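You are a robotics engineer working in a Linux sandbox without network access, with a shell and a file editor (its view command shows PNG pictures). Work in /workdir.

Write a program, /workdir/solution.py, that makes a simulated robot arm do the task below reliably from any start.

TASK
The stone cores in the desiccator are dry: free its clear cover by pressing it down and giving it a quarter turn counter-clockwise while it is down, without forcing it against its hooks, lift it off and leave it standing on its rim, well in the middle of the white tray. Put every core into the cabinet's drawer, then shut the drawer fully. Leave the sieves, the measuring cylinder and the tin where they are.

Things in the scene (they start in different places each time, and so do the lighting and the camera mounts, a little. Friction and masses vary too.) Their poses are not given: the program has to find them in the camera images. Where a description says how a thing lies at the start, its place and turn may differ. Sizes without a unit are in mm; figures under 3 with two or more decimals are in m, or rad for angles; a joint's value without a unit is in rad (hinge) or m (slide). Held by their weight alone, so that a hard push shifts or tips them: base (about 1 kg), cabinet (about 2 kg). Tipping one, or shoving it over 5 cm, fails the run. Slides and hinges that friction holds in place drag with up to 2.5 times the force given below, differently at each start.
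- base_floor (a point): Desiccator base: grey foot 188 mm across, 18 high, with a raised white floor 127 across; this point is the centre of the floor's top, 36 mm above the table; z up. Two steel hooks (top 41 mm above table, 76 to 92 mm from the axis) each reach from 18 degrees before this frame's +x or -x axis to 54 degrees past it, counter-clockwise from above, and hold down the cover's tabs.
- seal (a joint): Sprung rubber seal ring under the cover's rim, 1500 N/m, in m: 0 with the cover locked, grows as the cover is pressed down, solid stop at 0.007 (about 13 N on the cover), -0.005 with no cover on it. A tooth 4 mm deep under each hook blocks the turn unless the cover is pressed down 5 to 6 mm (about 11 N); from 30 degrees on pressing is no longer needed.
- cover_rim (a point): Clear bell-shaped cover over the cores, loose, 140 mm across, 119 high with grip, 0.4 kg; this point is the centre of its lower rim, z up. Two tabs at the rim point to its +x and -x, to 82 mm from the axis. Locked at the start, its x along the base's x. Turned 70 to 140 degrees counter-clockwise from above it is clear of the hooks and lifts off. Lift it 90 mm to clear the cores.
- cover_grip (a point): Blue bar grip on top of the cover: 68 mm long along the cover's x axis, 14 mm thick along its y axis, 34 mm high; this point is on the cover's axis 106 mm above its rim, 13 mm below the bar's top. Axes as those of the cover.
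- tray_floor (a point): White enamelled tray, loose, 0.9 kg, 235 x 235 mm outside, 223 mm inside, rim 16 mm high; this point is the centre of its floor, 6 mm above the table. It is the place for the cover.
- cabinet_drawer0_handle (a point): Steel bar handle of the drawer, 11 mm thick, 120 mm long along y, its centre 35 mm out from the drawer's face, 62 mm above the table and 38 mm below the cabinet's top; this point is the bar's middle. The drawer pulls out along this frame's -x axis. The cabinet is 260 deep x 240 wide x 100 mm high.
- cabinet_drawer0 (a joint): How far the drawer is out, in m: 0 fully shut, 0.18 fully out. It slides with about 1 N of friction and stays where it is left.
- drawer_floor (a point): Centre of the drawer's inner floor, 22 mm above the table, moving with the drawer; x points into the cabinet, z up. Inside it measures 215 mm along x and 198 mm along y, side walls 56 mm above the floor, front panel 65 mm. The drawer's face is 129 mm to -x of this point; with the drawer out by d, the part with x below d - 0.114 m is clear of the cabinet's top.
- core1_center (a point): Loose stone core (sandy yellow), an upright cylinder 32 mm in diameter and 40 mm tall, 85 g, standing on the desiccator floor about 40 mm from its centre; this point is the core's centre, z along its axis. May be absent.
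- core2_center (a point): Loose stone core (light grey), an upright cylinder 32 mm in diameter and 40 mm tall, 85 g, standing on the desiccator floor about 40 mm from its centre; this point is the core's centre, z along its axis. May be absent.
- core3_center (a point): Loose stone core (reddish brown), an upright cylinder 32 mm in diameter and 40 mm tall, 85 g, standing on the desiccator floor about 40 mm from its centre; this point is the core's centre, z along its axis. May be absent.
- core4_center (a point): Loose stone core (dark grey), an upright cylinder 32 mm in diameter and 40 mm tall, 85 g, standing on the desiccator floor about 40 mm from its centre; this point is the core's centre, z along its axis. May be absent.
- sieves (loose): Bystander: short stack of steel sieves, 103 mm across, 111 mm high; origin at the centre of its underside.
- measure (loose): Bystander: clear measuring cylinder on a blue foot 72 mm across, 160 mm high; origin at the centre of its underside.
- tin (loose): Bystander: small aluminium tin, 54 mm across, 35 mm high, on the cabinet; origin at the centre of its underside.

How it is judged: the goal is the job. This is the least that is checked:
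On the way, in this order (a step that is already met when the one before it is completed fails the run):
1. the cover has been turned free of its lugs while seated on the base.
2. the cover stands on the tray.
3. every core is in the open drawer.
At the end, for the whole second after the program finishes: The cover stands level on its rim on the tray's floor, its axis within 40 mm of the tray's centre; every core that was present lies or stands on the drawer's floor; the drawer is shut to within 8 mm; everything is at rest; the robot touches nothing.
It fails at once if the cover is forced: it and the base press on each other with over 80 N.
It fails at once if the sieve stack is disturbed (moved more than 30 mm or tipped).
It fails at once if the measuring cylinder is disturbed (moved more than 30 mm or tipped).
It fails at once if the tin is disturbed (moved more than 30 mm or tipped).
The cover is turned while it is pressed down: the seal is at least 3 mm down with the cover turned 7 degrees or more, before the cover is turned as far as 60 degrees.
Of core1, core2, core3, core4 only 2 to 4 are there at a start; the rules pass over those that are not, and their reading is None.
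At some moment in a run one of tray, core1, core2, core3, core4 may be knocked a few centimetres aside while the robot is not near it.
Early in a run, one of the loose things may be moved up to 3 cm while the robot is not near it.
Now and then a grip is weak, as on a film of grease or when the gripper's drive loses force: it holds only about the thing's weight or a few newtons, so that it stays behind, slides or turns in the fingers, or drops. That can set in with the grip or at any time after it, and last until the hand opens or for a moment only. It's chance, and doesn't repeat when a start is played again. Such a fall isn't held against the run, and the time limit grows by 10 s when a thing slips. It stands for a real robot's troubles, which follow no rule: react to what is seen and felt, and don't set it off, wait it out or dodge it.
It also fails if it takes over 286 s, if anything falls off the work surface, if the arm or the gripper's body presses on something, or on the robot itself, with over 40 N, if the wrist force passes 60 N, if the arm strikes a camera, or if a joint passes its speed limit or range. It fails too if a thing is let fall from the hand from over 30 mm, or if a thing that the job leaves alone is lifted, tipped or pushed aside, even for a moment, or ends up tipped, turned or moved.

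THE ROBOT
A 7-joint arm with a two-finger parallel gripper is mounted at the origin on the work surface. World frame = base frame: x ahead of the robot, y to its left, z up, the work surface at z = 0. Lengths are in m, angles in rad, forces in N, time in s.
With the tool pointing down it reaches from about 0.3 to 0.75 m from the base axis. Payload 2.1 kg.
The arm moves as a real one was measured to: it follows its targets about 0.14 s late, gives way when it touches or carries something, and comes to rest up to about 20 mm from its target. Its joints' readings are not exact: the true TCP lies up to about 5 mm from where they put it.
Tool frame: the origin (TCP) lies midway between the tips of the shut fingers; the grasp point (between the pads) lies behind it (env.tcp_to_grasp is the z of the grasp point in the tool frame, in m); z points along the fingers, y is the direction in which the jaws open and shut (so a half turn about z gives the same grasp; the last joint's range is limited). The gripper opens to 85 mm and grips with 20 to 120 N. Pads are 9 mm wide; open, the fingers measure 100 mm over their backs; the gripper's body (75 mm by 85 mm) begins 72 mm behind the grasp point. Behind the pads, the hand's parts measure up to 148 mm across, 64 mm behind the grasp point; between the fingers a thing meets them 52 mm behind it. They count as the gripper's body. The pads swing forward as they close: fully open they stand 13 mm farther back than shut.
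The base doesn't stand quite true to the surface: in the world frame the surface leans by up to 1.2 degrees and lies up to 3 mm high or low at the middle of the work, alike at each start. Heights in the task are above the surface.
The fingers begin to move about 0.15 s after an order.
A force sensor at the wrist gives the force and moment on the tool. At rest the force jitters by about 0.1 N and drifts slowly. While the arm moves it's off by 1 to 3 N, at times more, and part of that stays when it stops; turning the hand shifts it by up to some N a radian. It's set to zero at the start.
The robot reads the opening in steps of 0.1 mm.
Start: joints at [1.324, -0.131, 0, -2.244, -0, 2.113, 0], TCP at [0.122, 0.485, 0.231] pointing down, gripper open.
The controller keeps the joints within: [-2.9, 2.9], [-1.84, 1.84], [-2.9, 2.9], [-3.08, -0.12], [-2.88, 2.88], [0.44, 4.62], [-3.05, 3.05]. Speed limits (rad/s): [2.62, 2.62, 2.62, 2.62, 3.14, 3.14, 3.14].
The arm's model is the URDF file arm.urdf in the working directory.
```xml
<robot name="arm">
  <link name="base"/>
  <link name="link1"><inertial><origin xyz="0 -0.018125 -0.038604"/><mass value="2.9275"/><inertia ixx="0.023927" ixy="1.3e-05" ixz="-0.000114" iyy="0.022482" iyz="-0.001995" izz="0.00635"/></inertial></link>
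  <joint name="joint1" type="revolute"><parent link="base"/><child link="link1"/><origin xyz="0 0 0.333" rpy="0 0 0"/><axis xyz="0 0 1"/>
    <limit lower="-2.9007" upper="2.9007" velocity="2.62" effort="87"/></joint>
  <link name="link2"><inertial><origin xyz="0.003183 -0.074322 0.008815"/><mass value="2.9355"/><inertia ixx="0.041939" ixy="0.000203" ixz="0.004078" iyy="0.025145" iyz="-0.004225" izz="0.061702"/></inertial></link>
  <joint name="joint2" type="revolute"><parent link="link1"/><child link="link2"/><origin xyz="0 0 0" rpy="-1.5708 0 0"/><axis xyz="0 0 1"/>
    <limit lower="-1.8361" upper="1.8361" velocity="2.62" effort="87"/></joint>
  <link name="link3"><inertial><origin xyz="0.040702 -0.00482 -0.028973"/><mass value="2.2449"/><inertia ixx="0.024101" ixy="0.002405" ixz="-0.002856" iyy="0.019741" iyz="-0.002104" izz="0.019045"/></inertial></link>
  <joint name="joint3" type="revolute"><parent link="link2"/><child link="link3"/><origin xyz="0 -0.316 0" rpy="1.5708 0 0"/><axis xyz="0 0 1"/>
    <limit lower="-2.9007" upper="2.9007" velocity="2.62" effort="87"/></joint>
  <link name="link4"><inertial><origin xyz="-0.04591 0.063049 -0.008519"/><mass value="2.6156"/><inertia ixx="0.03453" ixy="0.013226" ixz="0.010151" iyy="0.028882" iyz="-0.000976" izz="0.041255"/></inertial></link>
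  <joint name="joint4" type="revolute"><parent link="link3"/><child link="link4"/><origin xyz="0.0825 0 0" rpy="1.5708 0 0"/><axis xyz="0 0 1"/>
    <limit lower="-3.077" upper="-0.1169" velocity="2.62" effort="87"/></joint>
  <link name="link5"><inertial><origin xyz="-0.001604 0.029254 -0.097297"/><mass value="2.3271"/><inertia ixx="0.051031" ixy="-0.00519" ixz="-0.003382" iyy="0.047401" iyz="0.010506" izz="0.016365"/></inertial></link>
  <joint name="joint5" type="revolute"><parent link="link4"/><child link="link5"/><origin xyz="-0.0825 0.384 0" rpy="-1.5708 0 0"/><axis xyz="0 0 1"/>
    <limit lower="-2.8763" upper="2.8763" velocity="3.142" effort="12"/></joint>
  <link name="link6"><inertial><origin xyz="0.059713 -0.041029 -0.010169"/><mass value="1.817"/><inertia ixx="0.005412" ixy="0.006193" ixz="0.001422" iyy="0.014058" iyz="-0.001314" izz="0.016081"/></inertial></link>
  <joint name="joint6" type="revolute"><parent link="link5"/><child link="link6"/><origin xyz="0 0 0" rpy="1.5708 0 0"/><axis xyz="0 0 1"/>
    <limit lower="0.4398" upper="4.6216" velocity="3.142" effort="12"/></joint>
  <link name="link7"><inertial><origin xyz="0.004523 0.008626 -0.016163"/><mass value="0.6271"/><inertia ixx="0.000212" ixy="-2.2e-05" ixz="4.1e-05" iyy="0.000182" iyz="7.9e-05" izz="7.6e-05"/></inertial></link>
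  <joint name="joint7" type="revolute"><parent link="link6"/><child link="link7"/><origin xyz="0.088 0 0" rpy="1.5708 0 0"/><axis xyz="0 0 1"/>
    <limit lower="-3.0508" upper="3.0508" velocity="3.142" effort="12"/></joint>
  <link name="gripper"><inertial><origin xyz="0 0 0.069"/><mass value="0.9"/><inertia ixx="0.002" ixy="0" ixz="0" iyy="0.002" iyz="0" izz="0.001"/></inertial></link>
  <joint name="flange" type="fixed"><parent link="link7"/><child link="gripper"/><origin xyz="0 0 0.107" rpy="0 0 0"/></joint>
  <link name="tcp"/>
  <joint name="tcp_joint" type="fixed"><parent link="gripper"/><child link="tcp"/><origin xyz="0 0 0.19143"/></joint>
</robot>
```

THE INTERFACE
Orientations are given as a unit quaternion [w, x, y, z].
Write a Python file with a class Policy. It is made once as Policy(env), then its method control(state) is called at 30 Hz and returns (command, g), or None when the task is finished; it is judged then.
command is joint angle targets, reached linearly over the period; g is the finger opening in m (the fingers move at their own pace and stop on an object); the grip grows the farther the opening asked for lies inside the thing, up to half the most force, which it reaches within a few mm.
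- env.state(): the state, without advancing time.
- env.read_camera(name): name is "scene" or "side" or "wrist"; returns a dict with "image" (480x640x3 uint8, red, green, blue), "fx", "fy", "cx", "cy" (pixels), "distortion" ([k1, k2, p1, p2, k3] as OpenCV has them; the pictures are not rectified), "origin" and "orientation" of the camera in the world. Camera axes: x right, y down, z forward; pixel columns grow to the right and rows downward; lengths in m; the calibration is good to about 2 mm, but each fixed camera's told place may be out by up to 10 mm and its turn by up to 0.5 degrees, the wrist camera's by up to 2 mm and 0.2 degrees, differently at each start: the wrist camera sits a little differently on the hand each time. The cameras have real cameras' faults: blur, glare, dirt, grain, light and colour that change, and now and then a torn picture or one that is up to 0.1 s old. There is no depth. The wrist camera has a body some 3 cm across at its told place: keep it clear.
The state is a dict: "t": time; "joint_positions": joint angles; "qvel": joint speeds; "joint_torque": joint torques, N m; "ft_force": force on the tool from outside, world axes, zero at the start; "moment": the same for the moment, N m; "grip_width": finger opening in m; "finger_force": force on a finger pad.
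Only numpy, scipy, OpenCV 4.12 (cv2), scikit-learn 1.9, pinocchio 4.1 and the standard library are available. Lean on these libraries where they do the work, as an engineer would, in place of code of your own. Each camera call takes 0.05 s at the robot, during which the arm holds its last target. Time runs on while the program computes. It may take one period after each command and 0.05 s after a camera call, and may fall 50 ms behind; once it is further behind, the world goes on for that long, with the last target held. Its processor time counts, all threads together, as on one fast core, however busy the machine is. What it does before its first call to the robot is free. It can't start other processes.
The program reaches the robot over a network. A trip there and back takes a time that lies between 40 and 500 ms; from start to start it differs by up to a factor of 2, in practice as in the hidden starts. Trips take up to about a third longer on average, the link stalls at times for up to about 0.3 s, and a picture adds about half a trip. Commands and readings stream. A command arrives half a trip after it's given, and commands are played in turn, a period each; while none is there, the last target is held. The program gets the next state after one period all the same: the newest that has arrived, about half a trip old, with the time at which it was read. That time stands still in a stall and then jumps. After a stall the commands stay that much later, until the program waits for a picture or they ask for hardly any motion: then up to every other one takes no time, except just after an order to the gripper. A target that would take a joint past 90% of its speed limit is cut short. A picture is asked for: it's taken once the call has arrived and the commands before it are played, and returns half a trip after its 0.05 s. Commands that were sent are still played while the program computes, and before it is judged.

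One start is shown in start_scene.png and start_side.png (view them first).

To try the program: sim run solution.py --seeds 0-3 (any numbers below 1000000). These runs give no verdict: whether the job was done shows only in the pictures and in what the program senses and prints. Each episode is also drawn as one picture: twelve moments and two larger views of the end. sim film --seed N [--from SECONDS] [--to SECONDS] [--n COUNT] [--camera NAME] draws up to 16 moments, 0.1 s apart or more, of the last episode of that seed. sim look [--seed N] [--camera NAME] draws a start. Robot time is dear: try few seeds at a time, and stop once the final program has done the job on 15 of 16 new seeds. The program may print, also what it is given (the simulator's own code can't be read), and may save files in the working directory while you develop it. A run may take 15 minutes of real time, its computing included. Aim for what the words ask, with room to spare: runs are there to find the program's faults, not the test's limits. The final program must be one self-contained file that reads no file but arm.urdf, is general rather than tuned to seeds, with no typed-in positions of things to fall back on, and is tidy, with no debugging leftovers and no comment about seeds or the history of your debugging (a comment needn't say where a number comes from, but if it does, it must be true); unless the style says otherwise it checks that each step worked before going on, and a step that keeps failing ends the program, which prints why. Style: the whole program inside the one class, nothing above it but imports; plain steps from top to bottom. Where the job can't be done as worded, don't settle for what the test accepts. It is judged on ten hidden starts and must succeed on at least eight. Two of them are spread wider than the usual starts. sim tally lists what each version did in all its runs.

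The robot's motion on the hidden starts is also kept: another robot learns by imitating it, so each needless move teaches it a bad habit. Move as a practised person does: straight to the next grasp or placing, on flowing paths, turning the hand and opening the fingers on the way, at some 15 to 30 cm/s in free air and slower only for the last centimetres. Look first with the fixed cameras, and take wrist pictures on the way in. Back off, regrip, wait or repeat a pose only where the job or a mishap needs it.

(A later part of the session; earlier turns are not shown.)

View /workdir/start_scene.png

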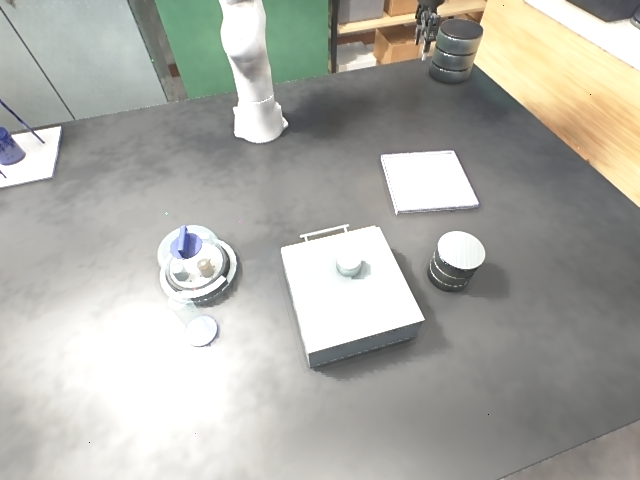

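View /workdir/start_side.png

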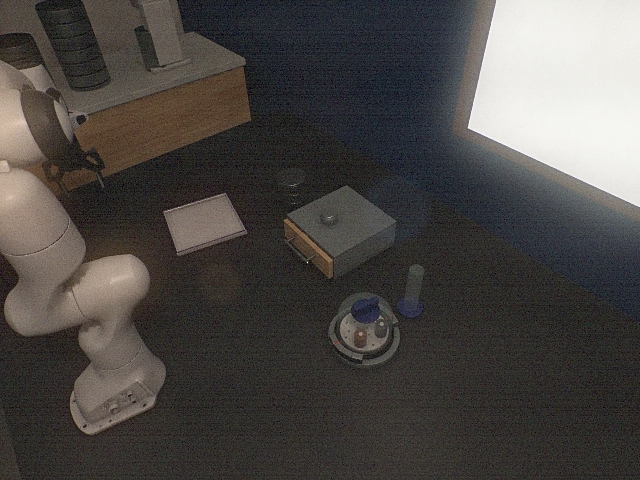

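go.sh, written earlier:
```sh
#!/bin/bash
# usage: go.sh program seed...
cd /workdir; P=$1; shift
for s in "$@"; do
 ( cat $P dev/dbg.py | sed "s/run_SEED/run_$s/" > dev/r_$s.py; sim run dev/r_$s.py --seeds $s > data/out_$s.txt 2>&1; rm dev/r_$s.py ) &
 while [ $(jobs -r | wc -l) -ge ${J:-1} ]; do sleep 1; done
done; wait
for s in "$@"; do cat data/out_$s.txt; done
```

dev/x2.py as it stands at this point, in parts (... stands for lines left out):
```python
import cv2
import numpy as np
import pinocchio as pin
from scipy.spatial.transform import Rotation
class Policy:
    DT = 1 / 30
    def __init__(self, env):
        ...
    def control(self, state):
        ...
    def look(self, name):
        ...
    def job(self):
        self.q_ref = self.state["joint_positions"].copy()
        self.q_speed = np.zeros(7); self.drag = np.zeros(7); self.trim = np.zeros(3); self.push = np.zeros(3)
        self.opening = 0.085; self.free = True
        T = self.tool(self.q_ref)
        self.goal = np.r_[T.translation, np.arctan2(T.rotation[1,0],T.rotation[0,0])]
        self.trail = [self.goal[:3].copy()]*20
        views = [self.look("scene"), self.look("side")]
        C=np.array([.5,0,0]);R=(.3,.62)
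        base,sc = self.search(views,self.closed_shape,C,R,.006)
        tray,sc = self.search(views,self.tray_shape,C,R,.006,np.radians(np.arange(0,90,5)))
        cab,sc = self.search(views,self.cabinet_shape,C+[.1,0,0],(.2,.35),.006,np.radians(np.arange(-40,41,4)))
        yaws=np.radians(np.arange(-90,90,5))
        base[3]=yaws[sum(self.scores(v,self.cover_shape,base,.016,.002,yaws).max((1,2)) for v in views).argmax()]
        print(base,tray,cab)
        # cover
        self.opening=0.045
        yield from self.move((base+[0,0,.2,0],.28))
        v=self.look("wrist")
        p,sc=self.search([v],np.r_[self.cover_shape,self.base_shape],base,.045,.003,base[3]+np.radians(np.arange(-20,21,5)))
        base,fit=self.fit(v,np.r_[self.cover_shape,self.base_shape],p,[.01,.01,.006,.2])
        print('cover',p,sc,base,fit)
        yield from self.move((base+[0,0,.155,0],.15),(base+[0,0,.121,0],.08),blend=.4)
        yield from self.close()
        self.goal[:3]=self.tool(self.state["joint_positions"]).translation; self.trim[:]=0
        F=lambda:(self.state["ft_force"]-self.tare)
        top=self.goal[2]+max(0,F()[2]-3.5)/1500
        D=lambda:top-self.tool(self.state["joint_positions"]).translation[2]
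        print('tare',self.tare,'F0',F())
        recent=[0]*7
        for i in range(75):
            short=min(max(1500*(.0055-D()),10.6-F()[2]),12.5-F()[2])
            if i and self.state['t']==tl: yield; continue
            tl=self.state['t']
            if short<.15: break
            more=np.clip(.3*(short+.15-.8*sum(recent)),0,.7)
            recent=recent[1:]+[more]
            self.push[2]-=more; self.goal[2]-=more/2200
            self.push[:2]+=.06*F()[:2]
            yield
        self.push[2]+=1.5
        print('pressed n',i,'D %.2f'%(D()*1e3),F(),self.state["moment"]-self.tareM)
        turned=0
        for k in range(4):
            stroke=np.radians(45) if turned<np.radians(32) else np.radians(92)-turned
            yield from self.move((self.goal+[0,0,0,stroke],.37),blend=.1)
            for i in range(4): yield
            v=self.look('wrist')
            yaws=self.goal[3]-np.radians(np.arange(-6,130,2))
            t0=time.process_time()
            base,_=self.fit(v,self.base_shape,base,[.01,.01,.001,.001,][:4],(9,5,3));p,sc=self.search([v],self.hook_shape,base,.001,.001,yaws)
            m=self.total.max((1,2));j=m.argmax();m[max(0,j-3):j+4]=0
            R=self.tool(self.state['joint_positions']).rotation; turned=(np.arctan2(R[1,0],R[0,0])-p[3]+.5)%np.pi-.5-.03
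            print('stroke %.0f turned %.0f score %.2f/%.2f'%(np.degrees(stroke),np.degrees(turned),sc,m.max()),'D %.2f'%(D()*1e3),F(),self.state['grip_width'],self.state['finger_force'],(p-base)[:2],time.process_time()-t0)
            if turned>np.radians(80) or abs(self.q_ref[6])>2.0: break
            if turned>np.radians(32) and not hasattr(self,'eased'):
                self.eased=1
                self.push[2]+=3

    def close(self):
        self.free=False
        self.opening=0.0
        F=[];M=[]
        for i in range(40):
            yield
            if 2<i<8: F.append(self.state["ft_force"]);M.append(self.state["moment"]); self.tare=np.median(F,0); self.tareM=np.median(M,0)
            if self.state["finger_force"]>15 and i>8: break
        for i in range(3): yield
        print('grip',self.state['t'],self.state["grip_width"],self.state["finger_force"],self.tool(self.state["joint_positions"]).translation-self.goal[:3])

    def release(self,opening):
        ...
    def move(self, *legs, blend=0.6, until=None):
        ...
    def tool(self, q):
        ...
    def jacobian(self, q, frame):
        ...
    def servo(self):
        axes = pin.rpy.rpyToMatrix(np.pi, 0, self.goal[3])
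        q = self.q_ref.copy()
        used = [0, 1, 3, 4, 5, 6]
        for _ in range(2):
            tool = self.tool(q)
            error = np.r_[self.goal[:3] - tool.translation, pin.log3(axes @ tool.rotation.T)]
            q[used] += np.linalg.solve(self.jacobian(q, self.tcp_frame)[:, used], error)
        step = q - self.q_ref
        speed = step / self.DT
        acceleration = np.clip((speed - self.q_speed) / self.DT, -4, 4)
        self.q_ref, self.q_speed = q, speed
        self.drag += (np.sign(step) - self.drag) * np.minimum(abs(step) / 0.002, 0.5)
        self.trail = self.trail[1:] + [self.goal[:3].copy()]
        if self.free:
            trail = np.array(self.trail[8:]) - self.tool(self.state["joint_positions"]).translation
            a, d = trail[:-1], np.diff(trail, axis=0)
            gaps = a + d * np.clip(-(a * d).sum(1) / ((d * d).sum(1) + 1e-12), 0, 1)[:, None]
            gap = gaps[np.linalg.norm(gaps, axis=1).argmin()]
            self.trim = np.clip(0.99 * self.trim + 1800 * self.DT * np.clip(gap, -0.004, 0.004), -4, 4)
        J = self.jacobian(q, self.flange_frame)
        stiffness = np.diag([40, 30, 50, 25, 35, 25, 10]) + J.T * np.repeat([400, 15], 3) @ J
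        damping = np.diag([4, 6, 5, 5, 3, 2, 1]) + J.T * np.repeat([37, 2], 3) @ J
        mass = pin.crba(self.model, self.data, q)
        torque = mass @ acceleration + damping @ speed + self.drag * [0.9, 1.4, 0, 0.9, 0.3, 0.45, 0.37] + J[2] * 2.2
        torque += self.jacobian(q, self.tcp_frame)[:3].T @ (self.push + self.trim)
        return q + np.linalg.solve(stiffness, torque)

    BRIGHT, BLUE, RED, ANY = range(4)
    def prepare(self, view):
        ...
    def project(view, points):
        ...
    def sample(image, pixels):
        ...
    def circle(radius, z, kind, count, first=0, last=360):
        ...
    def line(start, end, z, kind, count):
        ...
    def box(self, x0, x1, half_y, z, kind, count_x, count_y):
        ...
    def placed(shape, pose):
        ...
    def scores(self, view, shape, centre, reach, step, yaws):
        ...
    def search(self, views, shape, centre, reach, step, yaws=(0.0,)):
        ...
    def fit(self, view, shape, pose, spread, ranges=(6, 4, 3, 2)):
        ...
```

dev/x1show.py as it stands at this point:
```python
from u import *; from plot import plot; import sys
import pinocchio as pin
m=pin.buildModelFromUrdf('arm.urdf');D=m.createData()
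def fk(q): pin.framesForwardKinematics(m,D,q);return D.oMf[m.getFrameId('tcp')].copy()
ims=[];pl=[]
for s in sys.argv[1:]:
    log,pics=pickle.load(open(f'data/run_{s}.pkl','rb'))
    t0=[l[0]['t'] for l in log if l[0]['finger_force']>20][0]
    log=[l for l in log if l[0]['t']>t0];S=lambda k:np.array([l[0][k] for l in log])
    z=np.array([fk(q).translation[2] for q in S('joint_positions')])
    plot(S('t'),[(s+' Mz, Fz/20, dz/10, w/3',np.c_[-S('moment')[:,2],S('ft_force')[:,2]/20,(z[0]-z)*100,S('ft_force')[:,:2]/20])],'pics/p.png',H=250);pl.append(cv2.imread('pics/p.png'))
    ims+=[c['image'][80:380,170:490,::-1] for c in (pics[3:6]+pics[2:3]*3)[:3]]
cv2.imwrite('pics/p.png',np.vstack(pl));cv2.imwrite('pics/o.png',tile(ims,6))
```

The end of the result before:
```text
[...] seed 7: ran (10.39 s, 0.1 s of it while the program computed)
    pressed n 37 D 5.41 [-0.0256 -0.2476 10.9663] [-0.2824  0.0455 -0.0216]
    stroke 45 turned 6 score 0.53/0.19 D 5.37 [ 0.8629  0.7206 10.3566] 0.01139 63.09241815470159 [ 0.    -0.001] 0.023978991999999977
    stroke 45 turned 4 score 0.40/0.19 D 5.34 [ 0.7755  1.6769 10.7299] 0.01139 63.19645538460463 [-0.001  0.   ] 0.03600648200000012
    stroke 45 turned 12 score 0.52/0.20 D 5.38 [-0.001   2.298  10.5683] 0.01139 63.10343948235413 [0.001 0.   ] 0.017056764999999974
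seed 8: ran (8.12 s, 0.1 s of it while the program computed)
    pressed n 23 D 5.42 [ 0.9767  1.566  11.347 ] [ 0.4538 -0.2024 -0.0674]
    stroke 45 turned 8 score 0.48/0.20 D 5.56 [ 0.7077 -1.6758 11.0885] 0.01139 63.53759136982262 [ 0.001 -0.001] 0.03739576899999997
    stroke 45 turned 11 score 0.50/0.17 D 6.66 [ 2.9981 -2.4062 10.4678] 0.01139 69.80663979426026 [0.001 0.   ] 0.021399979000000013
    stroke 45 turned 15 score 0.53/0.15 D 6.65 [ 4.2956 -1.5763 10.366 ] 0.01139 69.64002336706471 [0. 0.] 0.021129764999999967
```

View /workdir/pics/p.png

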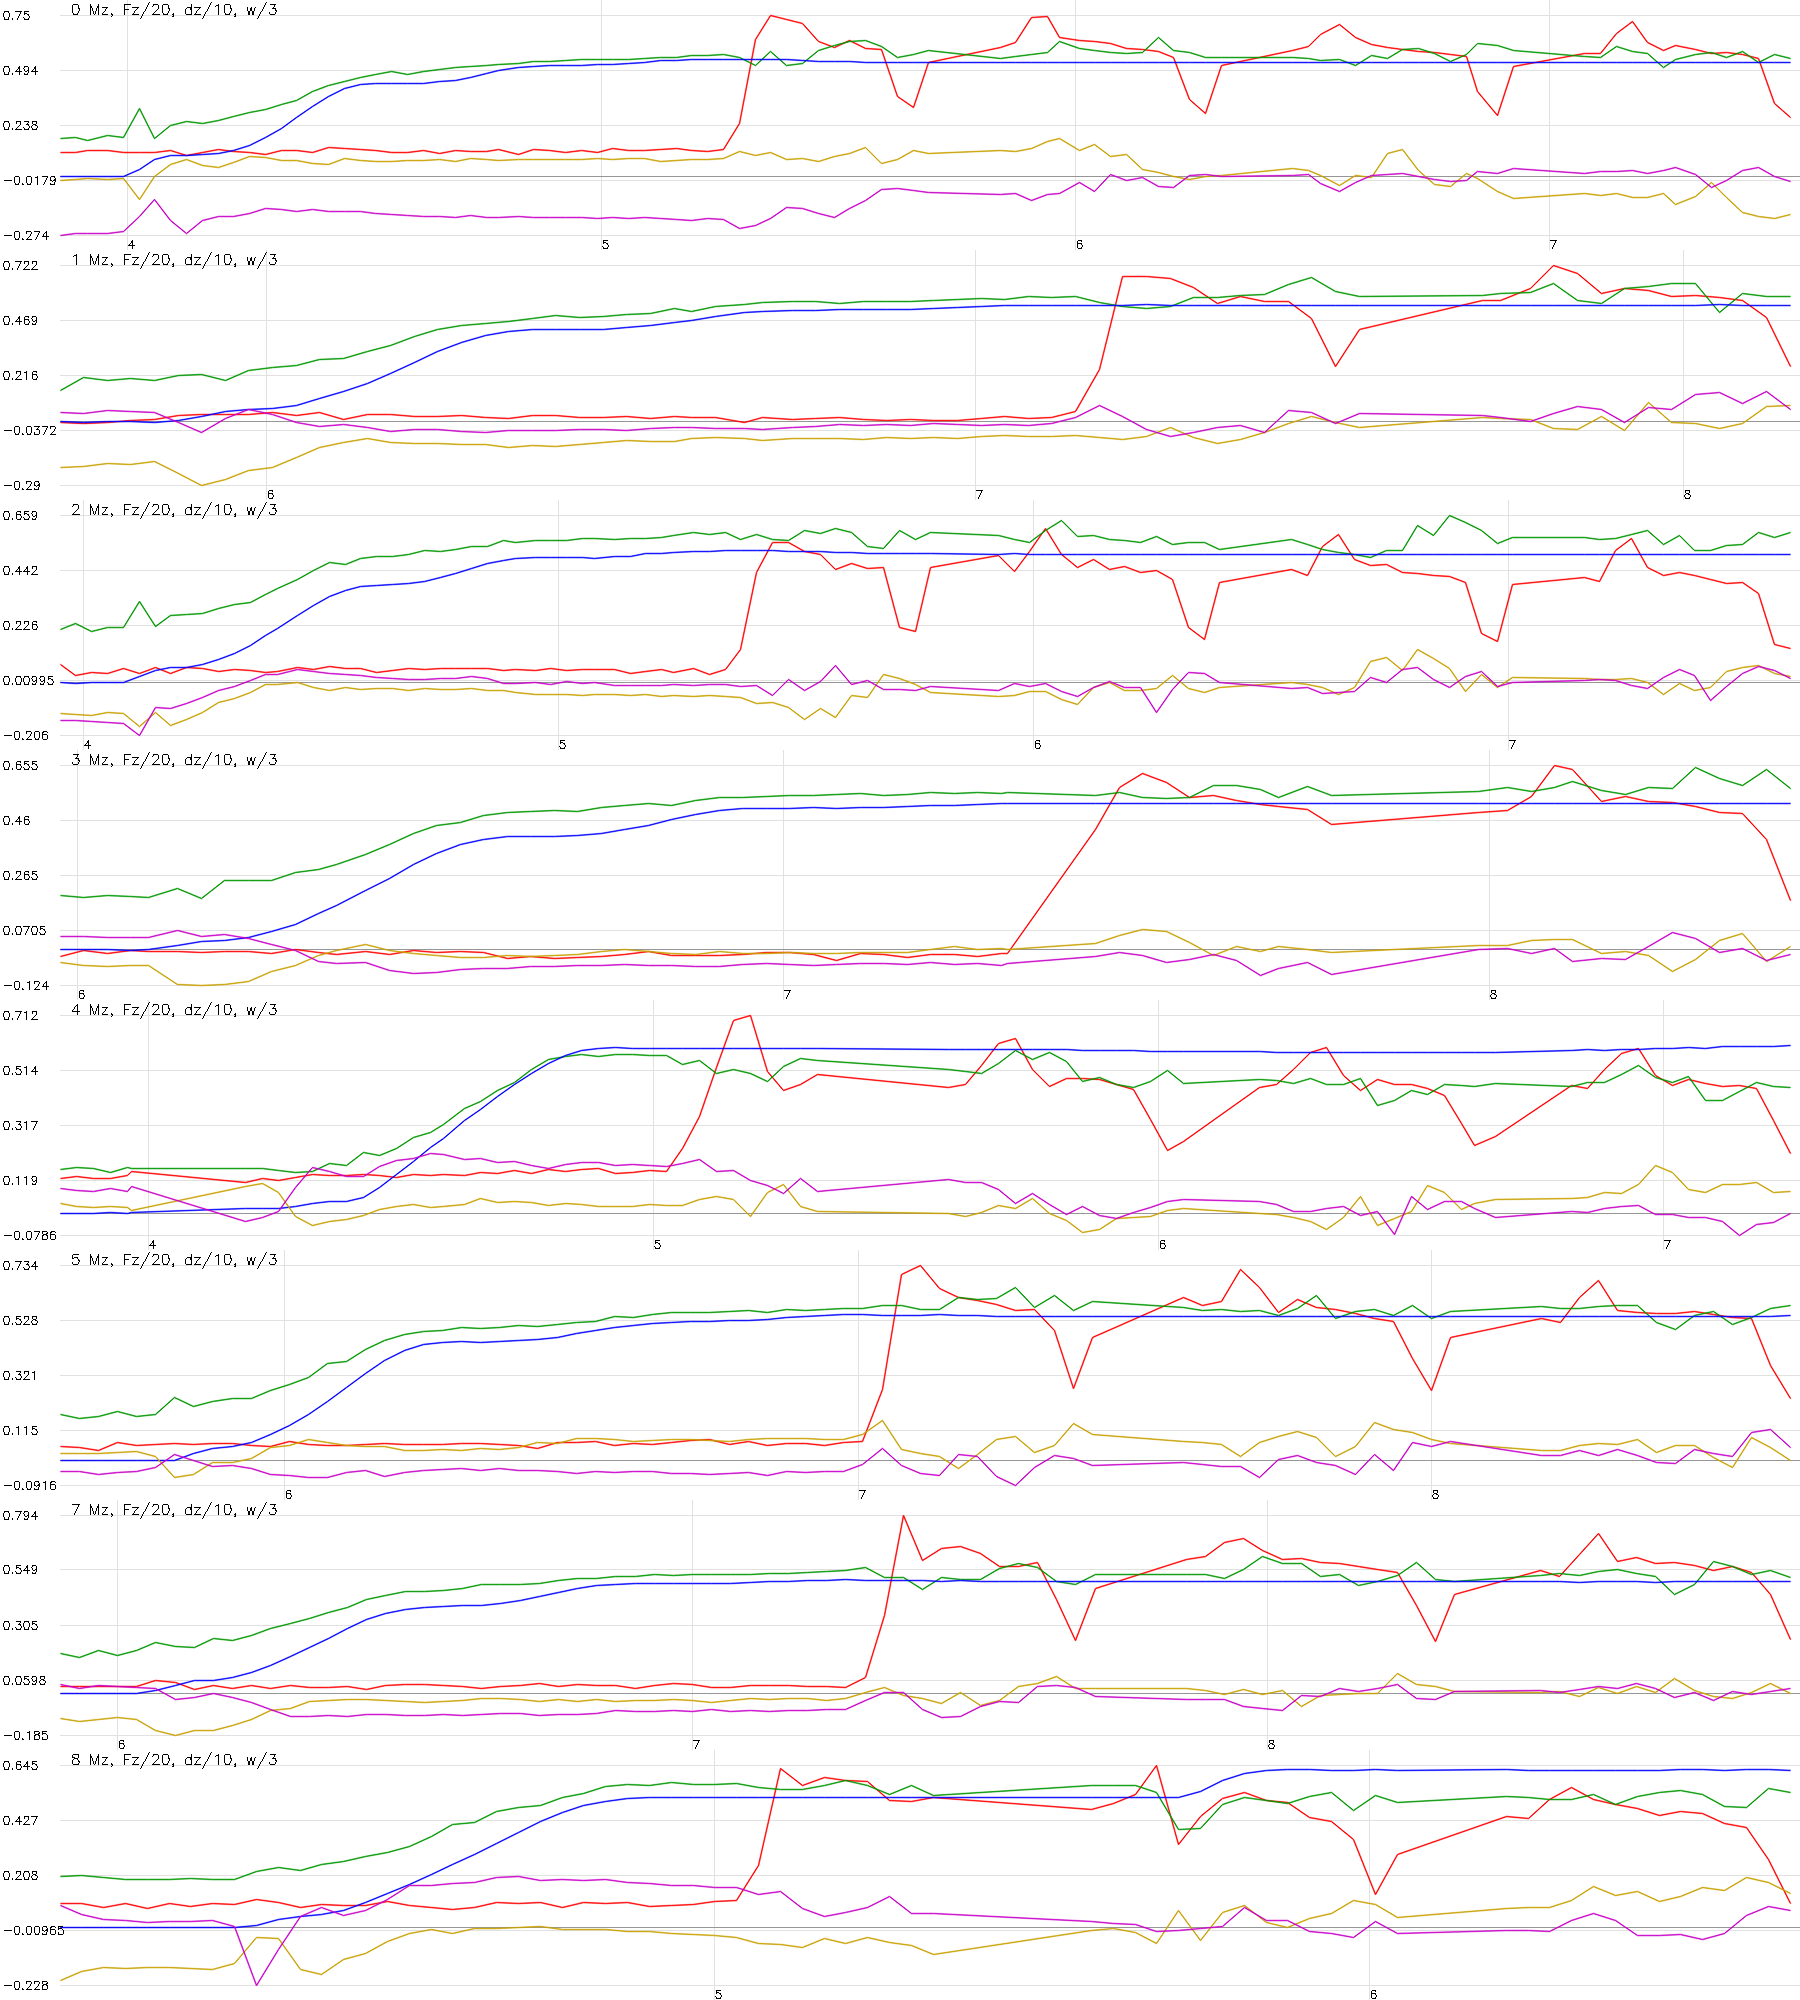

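```bash
cd /workdir; python - <<'E'
s=open('dev/x2.py').read()
s=s.replace("self.push = np.zeros(3)","self.push = np.zeros(3); self.twist=np.zeros(3)")
s=s.replace("        return q + np.linalg.solve(stiffness","        torque += J[3:].T @ self.twist\n        return q + np.linalg.solve(stiffness")
a=s.index("        recent=[0]*7");b=s.index("    def close(self)")
s=s[:a]+'''        M=lambda:self.state["moment"]-self.tareM+np.cross([0,0,.285],F())
        ax=np.array([np.cos(self.goal[3]),np.sin(self.goal[3])])
        def press(f,m,n):
            recent=[0]*7
            for i in range(n):
                more=np.clip(.25*(f-F()[2]-.8*sum(recent)),-.7,.7)
                recent=recent[1:]+[more]
                self.push[2]-=more; self.goal[2]-=more/2200
                self.push[:2]+=.06*F()[:2]
                self.twist[:2]+=.1*(M()[:2]-m*ax)+.06*np.cross([0,0,-.094],F())[:2]
                yield
            print('pressed D %.2f'%(D()*1e3),F(),M())
        def turn(a,v):
            nonlocal base
            yield from self.move((self.goal+[0,0,0,np.radians(a)],v),blend=.1)
            m=M()
            for i in range(4): yield
            v=self.look('wrist')
            yaws=self.goal[3]-np.radians(np.arange(-6,150,1.5))
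            base,_=self.fit(v,self.base_shape,base,[.01,.01,.001,.001],(9,5,3));p,sc=self.search([v],self.hook_shape,base,.001,.001,yaws)
            R=self.tool(self.state['joint_positions']).rotation; self.turned=np.degrees((np.arctan2(R[1,0],R[0,0])-p[3]+.5)%np.pi-.5-.03)
            print('stroke %.0f turned %.0f'%(a,self.turned),'D %.2f'%(D()*1e3),F(),m,M(),self.state['grip_width'],base[:2])
        yield from press(9.9,.6,60)
        for k in range(2):
            yield from turn(40,.37)
            if self.turned>34: break
        if self.turned<30: return
        for f,m in [(5,0),(5,.45),(7,0),(7,.5)]:
            self.tare[:2]=self.state['ft_force'][:2]; 
            yield from press(f,m,45)
            yield from turn(20,.04)

'''+s[b:]
open('dev/x3.py','w').write(s)
s=open('dev/x1show.py').read()
s=s.replace("S('ft_force')[:,:2]/20","S('moment')[:,:2]")
open('dev/x1show.py','w').write(s)
E
J=4 dev/go.sh dev/x3.py 0 2 5 7 | grep  -e ran -e pressed -e stroke -e Err; python dev/x1show.py 0 2 5 7
```

View /workdir/pics/p.png

```text
seed 0: ran (8.41 s, 0.1 s of it while the program computed)
    pressed D 4.58 [ 1.1556  1.2259 10.1606] [-0.047   0.0979 -0.0768]
    stroke 40 turned 7 D 4.85 [ 0.0798  2.0338 10.5744] [-0.0104 -0.2248 -0.5209] [-0.4674  0.089  -0.5001] 0.011524 [0.469  0.4058]
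    stroke 40 turned 7 D 4.91 [-0.6999  4.0859 10.7916] [-0.6869  0.4271 -0.535 ] [-1.116  -0.0336 -0.4948] 0.011524 [0.469  0.4047]
seed 2: ran (8.5 s, 0.1 s of it while the program computed)
    pressed D 4.56 [ 0.7592  1.2967 10.2315] [-0.044   0.0484 -0.0809]
    stroke 40 turned 13 D 4.81 [ 0.2137 -0.2711 10.0043] [-0.2405 -0.0985 -0.4498] [ 0.3905  0.2087 -0.4103] 0.011524 [0.4776 0.4007]
    stroke 40 turned 20 D 4.88 [ 0.8614  0.4021 10.4924] [ 0.093   0.6258 -0.4376] [ 0.0797  0.5142 -0.4078] 0.011524 [0.4773 0.4005]
seed 5: ran (10.19 s, 0.11 s of it while the program computed)
    pressed D 4.42 [-0.3806  0.8008  9.8972] [ 0.216  -0.1601 -0.0552]
    stroke 40 turned 19 D 4.46 [-0.3756  0.715   9.1083] [ 0.0195  0.18   -0.4991] [ 0.036  -0.0345 -0.4181] 0.011524 [ 0.3766 -0.2961]
    stroke 40 turned 17 D 4.66 [-0.9813  0.6996  9.4306] [-0.4657 -0.0269 -0.4411] [-0.0803 -0.056  -0.4102] 0.011524 [ 0.3767 -0.2966]
seed 7: ran (22.38 s, 0.15 s of it while the program computed)
    pressed D 4.58 [-0.2933  0.8444 10.0123] [ 0.2486 -0.2073 -0.1912]
    stroke 40 turned 36 D 4.38 [1.3348 0.5243 9.2772] [ 0.5054 -0.094  -0.4854] [ 0.41    0.0977 -0.4546] 0.01139 [ 0.5344 -0.3545]
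    pressed D 1.86 [-0.6072 -0.8339  5.0366] [ 0.4776 -0.3266 -0.3113]
    stroke 20 turned 58 D 1.39 [-0.3754 -1.4181  5.1001] [ 0.3792 -0.1794 -0.375 ] [ 0.5345 -0.1321 -0.3941] 0.01139 [ 0.5348 -0.3547]
    pressed D 1.39 [-0.0063  0.1434  4.9852] [ 0.0746 -0.0182 -0.3826]
    stroke 20 turned 76 D 1.39 [-0.5615  1.1124  4.956 ] [-0.1954 -0.0358 -0.3674] [-0.0545  0.0249 -0.3835] 0.01139 [ 0.535  -0.3547]
    pressed D 2.25 [ 1.3085 -0.2854  7.1449] [ 0.2058  0.1563 -0.3308]
    stroke 20 turned 97 D 2.67 [-0.386  -0.0753  6.5553] [ 0.1297  0.1853 -0.4057] [ 0.0297  0.0998 -0.4155] 0.01139 [ 0.5352 -0.3546]
    pressed D 2.68 [0.809  0.9659 7.0454] [ 0.0556  0.181  -0.4061]
    stroke 20 turned 117 D 2.66 [0.8924 1.6915 6.8144] [-0.024   0.1456 -0.3678] [-0.0575  0.1145 -0.3626] 0.01139 [ 0.5354 -0.3548]
```

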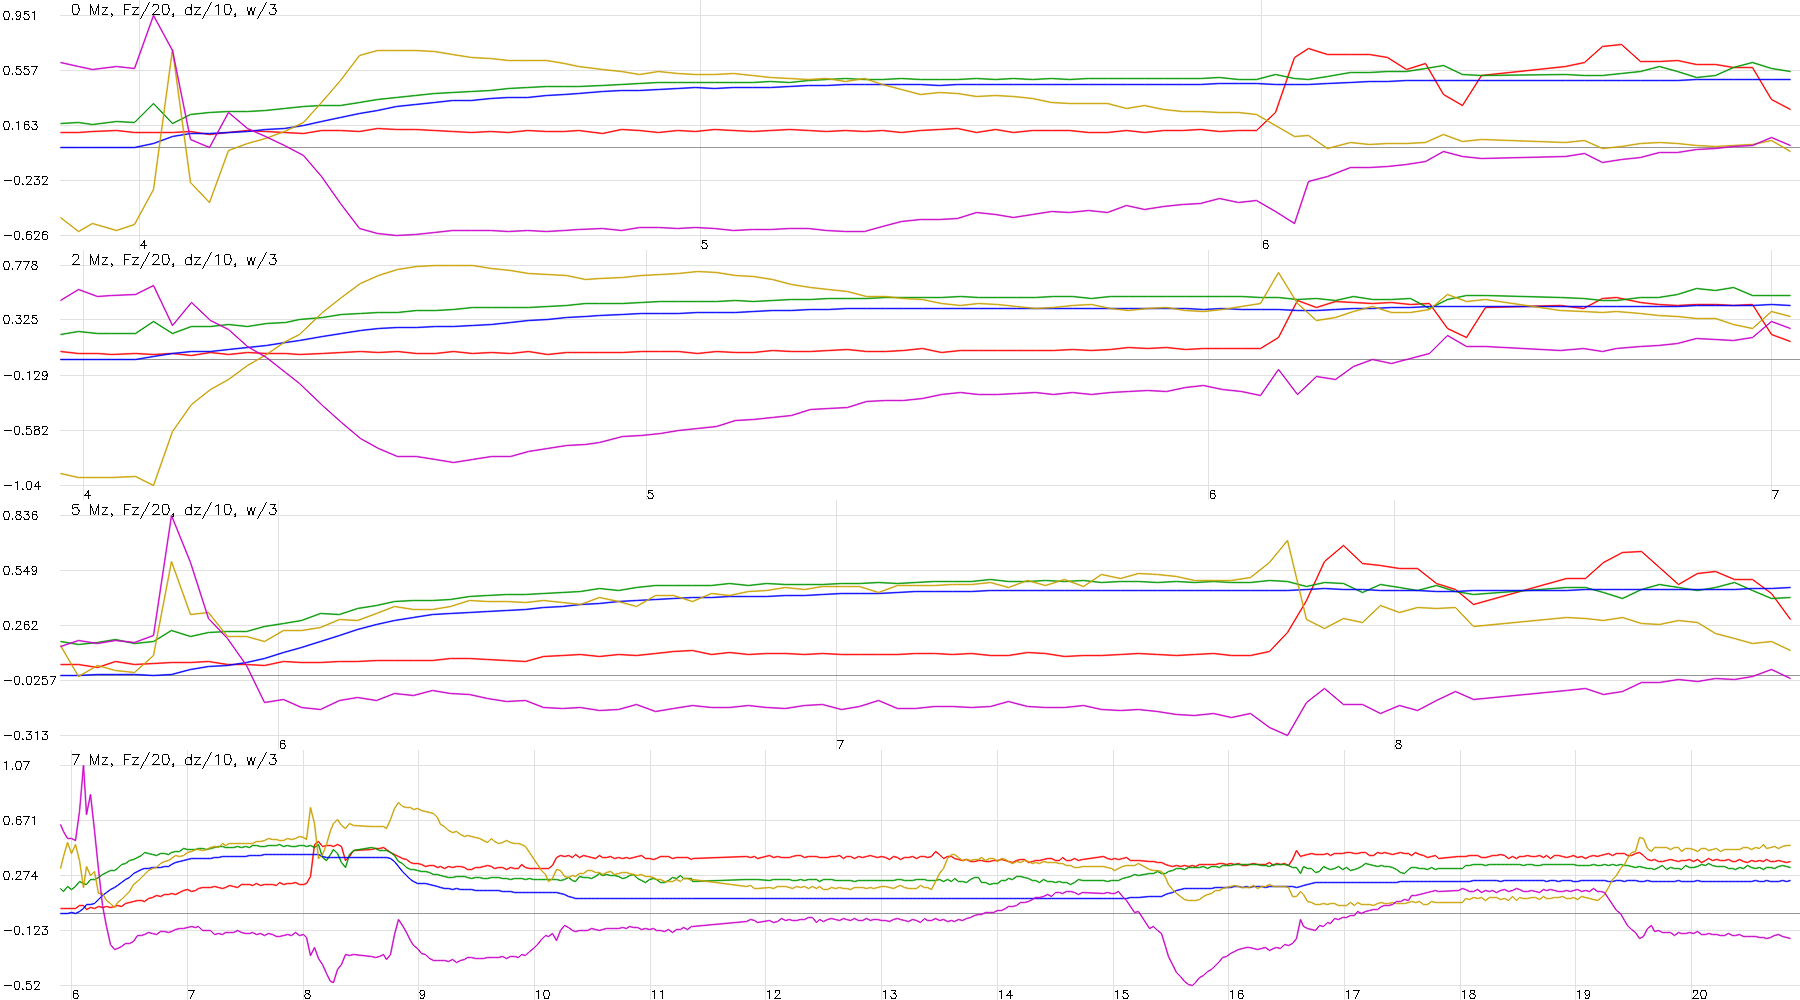

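```bash
cd /workdir; python - <<'E'
s=open('dev/x3.py').read()
a=s.index("        for k in range(2):\n            yield from turn");b=s.index("    def close(self)")
s=s[:a]+'''        for k in range(3):
            yield from turn(35,.37)
            if self.turned>31: break
        if self.turned<30: return
        yield from press(4,0,25)
        yield from turn(90-self.turned,.15)
        yield from press(-2,0,30)
        self.push[:]=0; self.twist[:]=0; self.goal[:3]=base[:3]+[0,0,.126]
        yield from self.release(.04)
        for i in range(20): yield
        yield from self.close()
        ax=np.array([np.cos(self.goal[3]),np.sin(self.goal[3])])
        self.goal[:3]=self.tool(self.state["joint_positions"]).translation; self.trim[:]=0
        for f,m in [(6,0),(10,0),(11.3,0),(10,.6),(10,-.6)]:
            print('F,m',f,m,self.state['t'])
            yield from press(f,m,60)
            yield from turn(-30,.37)
            yield from turn(30,.37)

'''+s[b:]
open('dev/x3.py','w').write(s)
E
J=4 dev/go.sh dev/x3.py 7 | grep  -e ran -e pressed -e stroke -e Err -e F,m;  python dev/show.py 7 12 100
```

View /workdir/pics/p.png

```text
seed 7: ran (30.32 s, 0.07 s of it while the program computed)
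    pressed D 4.49 [-0.3917  0.8514 10.007 ] [ 0.2296 -0.2196 -0.206 ]
    stroke 35 turned 31 D 4.28 [ 0.8222 -0.0166  9.4733] [ 0.7537 -0.1397 -0.4488] [ 0.4509 -0.0366 -0.4394] 0.01139 [ 0.5344 -0.3544]
    pressed D 1.56 [ 0.973  -0.2553  4.4725] [ 0.4138  0.0327 -0.3232]
    stroke 59 turned 92 D 0.79 [1.0042 0.5064 4.5959] [ 0.1236 -0.1099 -0.3751] [-0.0365  0.1758 -0.3656] 0.01139 [ 0.5351 -0.3548]
    pressed D -3.82 [ 0.5277  0.0873 -1.6111] [-0.1111  0.2156 -0.1608]
    F,m 6 0 13.6333
    pressed D -2.91 [ 1.0452 -0.7444  4.91  ] [0.0687 0.0801 0.0017]
    stroke -30 turned 64 D -2.87 [-0.4778 -0.8476  4.805 ] [-0.0561  0.151   0.0353] [0.2787 0.2776 0.3427] 0.010988000000000001 [ 0.5349 -0.3547]
    stroke 30 turned 90 D -2.89 [ 0.3618 -0.0902  5.3692] [ 0.2146  0.4644 -0.3753] [-0.0047  0.2897 -0.3681] 0.010988000000000001 [ 0.5351 -0.3549]
    F,m 10 0 16.8167
    pressed D 0.51 [ 0.3285 -0.2695 10.0327] [-0.0319  0.1358 -0.3921]
    stroke -30 turned 77 D 0.66 [ 0.2742 -0.194  10.4329] [0.0918 0.5359 0.5949] [0.1261 0.3222 0.5109] 0.010988000000000001 [ 0.5348 -0.3548]
    stroke 30 turned 92 D 0.67 [ 0.4302  0.4192 10.0084] [ 0.0832  0.4081 -0.6451] [-0.1564  0.2296 -0.5038] 0.010988000000000001 [ 0.5347 -0.3551]
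    F,m 11.3 0 19.8583
    pressed D 1.29 [ 0.3203 -0.204  11.3524] [-0.0297  0.132  -0.573 ]
    stroke -30 turned 79 D 1.28 [-0.1767 -0.6028 11.3138] [0.2469 0.2577 0.6672] [0.252  0.1785 0.5399] 0.010988000000000001 [ 0.5345 -0.3554]
    stroke 30 turned 91 D 1.28 [ 0.0668  0.383  11.3879] [ 0.233   0.5019 -0.6952] [-0.1616  0.1178 -0.523 ] 0.010988000000000001 [ 0.5344 -0.3556]
    F,m 10 0.6 22.9
    pressed D 0.48 [-1.5632  1.2048  9.8589] [ 0.0104  0.1562 -0.606 ]
    stroke -30 turned 76 D 0.22 [ 0.15   -0.6232  9.9167] [ 0.0896 -0.0902  0.615 ] [0.2808 0.3138 0.5018] 0.010988000000000001 [ 0.5344 -0.3557]
    stroke 30 turned 92 D 0.21 [-0.4292  0.032   9.4201] [ 0.0791  0.5484 -0.6252] [-0.0503 -0.0097 -0.5204] 0.010988000000000001 [ 0.5345 -0.3558]
    F,m 10 -0.6 25.95
    pressed D 0.66 [ 2.4112 -1.5179 10.0087] [-0.0219  0.0373 -0.5116]
    stroke -30 turned 79 D 1.23 [ 0.5753 -0.8777 11.2396] [-0.3978 -0.0618  0.6372] [0.2432 0.0273 0.5411] 0.010988000000000001 [ 0.5326 -0.356 ]
    stroke 30 turned 89 D 1.26 [-0.1314 -0.4838 11.2398] [-0.0127 -0.0465 -0.6801] [ 0.043  -0.1541 -0.5462] 0.010988000000000001 [ 0.5321 -0.356 ]
```

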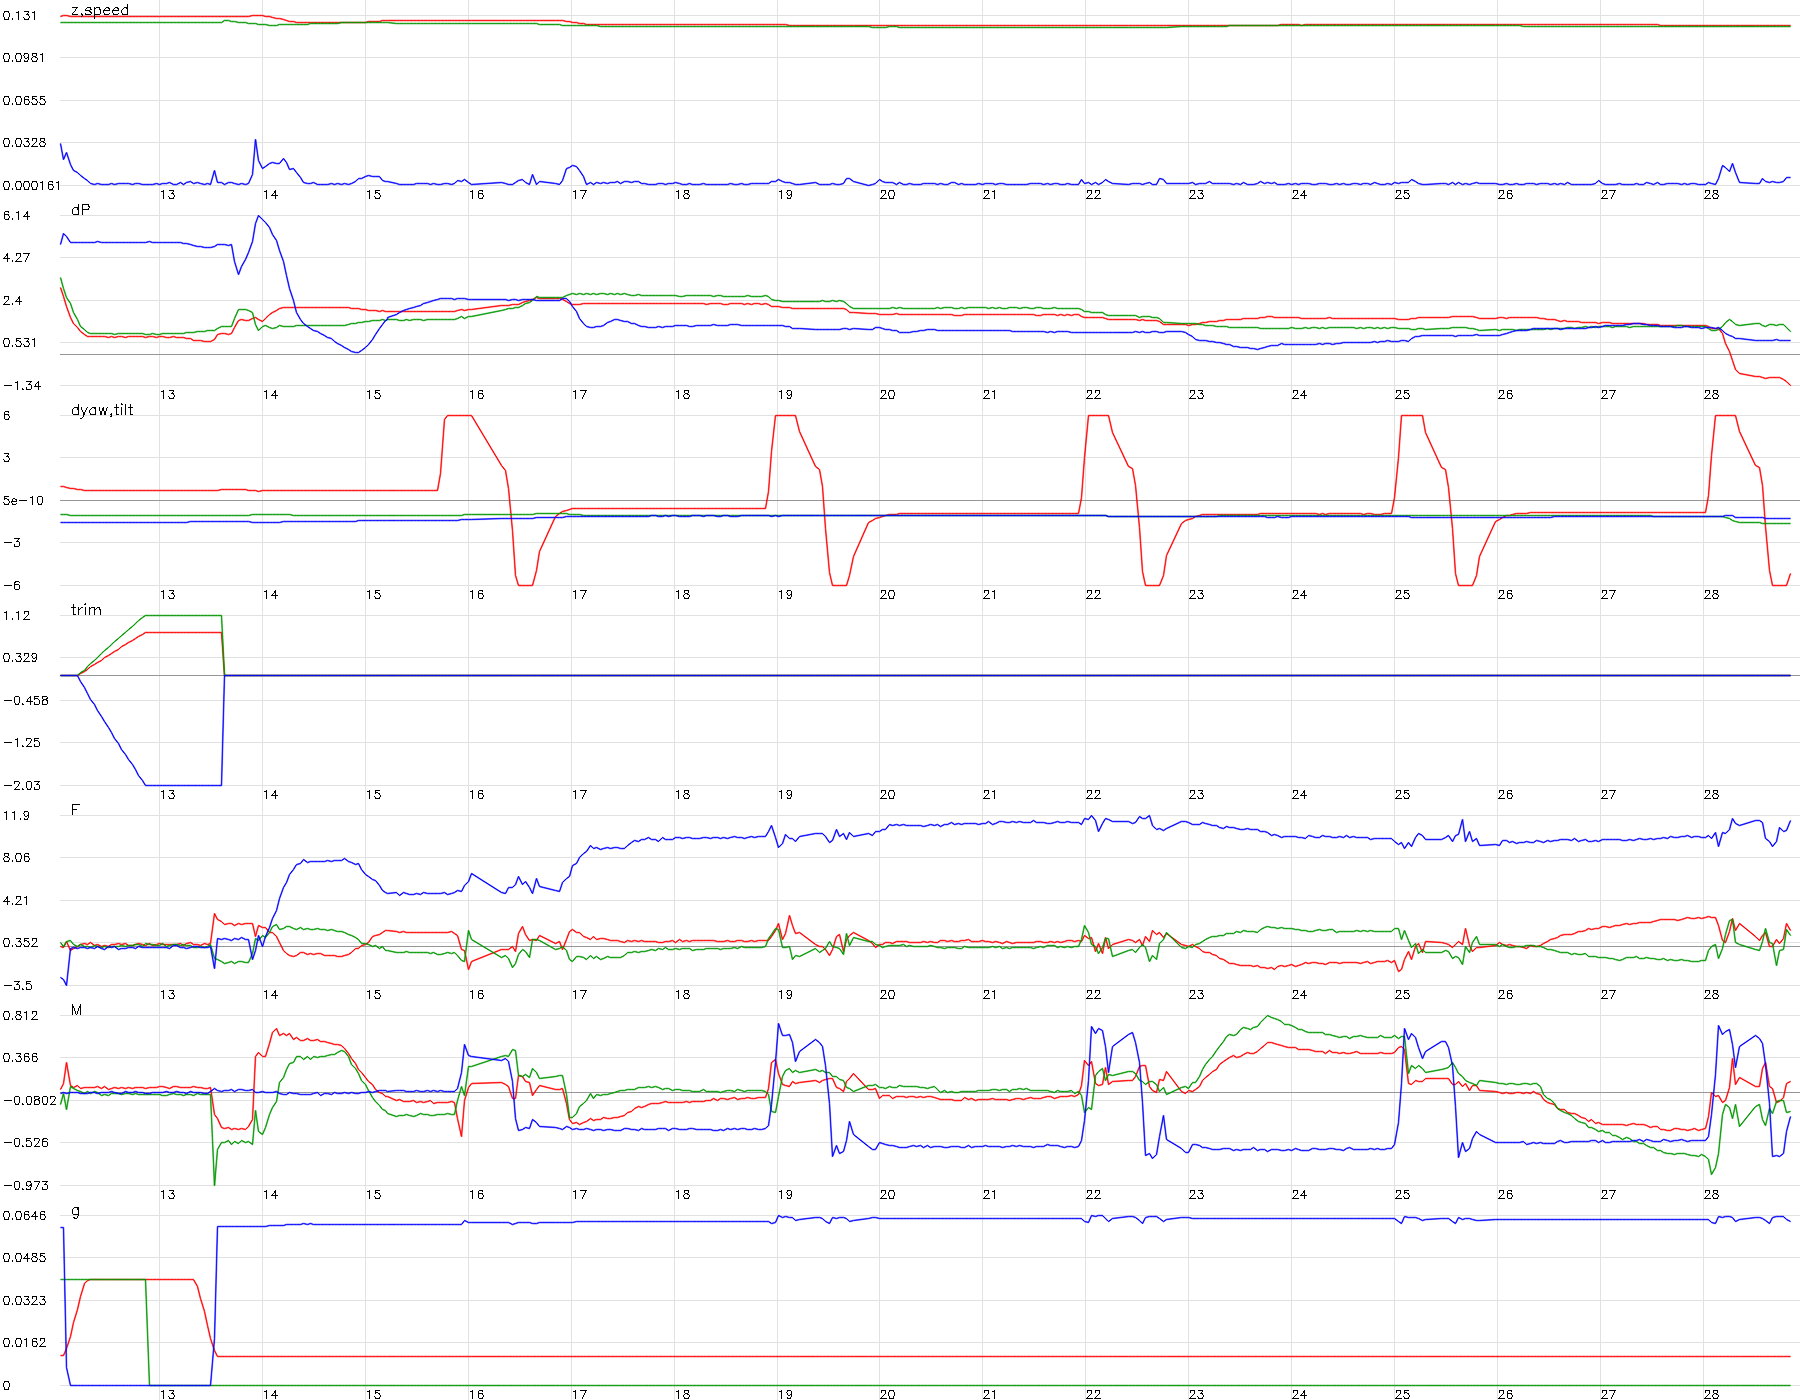

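```bash
cd /workdir; cat > dev/ratchet.py <<'E'
import numpy as np
def sim(rates,Ts,Tt,k=11.5,Ib=.005,dt=2e-4,tail=10):
    Ts=np.array(Ts);Tt=np.array(Tt);z=np.zeros(len(Ts));h=z.copy();wh=z.copy();c=z.copy();wc=z.copy();b=z.copy();wb=z.copy();tg=0;Ic=.0015;Ih=.05;rel=[];wmax=0
    for r in list(rates)+[0]*tail:
        for _ in range(int(1/30/dt)):
            tg+=r*dt;s=k*(h-c)+.03*(wh-wc)
            wh+=dt*(25*(tg-h)-3*wh-s)/Ih;wh-=np.clip(wh,-.37*dt/Ih,.37*dt/Ih);wc+=dt*s/Ic
            p1=z.copy();p2=z.copy()
            for it in range(4):
                d=np.clip(p1+(wc-wb)/(1/Ic+1/Ib),-Ts*dt,Ts*dt)-p1;p1+=d;wc-=d/Ic;wb+=d/Ib
                d=np.clip(p2+wb*Ib,-Tt*dt,Tt*dt)-p2;p2+=d;wb-=d/Ib
            h+=wh*dt;c+=wc*dt;b+=wb*dt;wmax=max(wmax,abs(wh).max())
    return np.degrees(c-b).round(1),np.degrees(b).round(0),round(np.degrees(tg)),round(len(rates)/30,2)
Ts=[.62]*5;Tt=[.64,.57,.51,.45,.39];W=2.8
print('check',sim([-W]*6+[0]*10,Ts,Tt),sim([-W]*6+[0]*10+[W]*6,Ts,Tt))
for name,back in [('none',[0]*4),('b1x6',[-1]*6),('b1.5x6',[-1.5]*6),('ramp6',[-.8,-1.2,-1.6,-2,-2.4,-2.8]),('ramp8',[-1,-1,-1.2,-1.5,-1.9,-2.3,-2.8,-2.8]),('ramp10',[-1,-1,-1,-1.2,-1.5,-1.8,-2.1,-2.4,-2.8,-2.8]),('step',[-2.8,-2.8,0,-.5,-1,-1.5,-2,-2.8,-2.8])]:
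  for n in (6,8,10):
    print(name,n,*sim((back+[W]*n)*3,Ts,Tt))
E
time python dev/ratchet.py
```

```text
check (array([-26.6,  -9.4,  -3.1,  -1.5,  -0.3]), array([  0., -18., -24., -26., -28.]), -32, 0.53) (array([-5.9, -0.9,  0.7,  0.7,  0.6]), array([ 0., -5., -6., -5., -5.]), 0, 0.73)
none 6 [89.9 21.7  3.2  1.5  0.3] [-0. 68. 87. 90. 91.] 96 1.0
none 8 [121.8  20.7   3.4   1.5   0.3] [ -0. 101. 119. 122. 123.] 128 1.2
none 10 [153.7  20.8   3.2   1.5   0.3] [ -0. 133. 151. 153. 155.] 160 1.4
b1x6 6 [55.7 22.   7.9  3.3  0.5] [ 0. 34. 49. 54. 57.] 62 1.2
b1x6 8 [87.6 30.2  7.3  3.   0.5] [ 0. 58. 81. 86. 89.] 94 1.4
b1x6 10 [119.5  33.1   7.1   2.7   0.5] [  0.  87. 113. 118. 121.] 126 1.6
b1.5x6 6 [38.6 18.5  9.5  5.8  2.1] [-0. 21. 30. 34. 38.] 45 1.2
b1.5x6 8 [70.5 29.8  9.7  5.4  1.9] [-0. 41. 62. 66. 70.] 76 1.4
b1.5x6 10 [102.4  36.1   9.5   5.3   1.7] [ -0.  67.  94.  98. 102.] 108 1.6
ramp6 6 [28.4 12.9  8.8  5.4  1.5] [ 0. 16. 20. 24. 29.] 34 1.2
ramp6 8 [60.2 26.1  9.9  5.7  1.7] [ 0. 34. 51. 56. 60.] 66 1.4
ramp6 10 [92.1 34.9  9.7  5.7  1.8] [ 0. 58. 83. 88. 92.] 98 1.6
ramp8 6 [ 7.3  2.1  3.7  2.  -0.3] [-0.  6.  4.  6.  9.] 13 1.4
ramp8 8 [39.2 16.5  5.4  2.5 -0.3] [-0. 23. 34. 38. 41.] 45 1.6
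ramp8 10 [71.  26.3  6.   2.6 -0.2] [ 0. 45. 66. 70. 73.] 77 1.8
ramp10 6 [-10.3  -1.6   3.1   2.3   0.9] [ -0.  -8. -13. -12. -10.] -5 1.6
ramp10 8 [21.5 12.6  3.9  1.8  0.4] [-0.  9. 18. 21. 23.] 27 1.8
ramp10 10 [53.4 22.1  3.8  1.7  0.3] [ 0. 32. 50. 53. 55.] 59 2.0
step 6 [-2.4  5.1  3.9  3.   0.8] [-0. -7. -6. -4. -2.] 3 1.5
step 8 [29.5 19.3  5.3  2.5  0.3] [-0. 11. 25. 28. 31.] 35 1.7
step 10 [61.3 28.9  5.6  2.5  0.4] [-0. 33. 57. 60. 63.] 67 1.9

real	0m13.691s
user	0m13.925s
sys	0m0.032s
```

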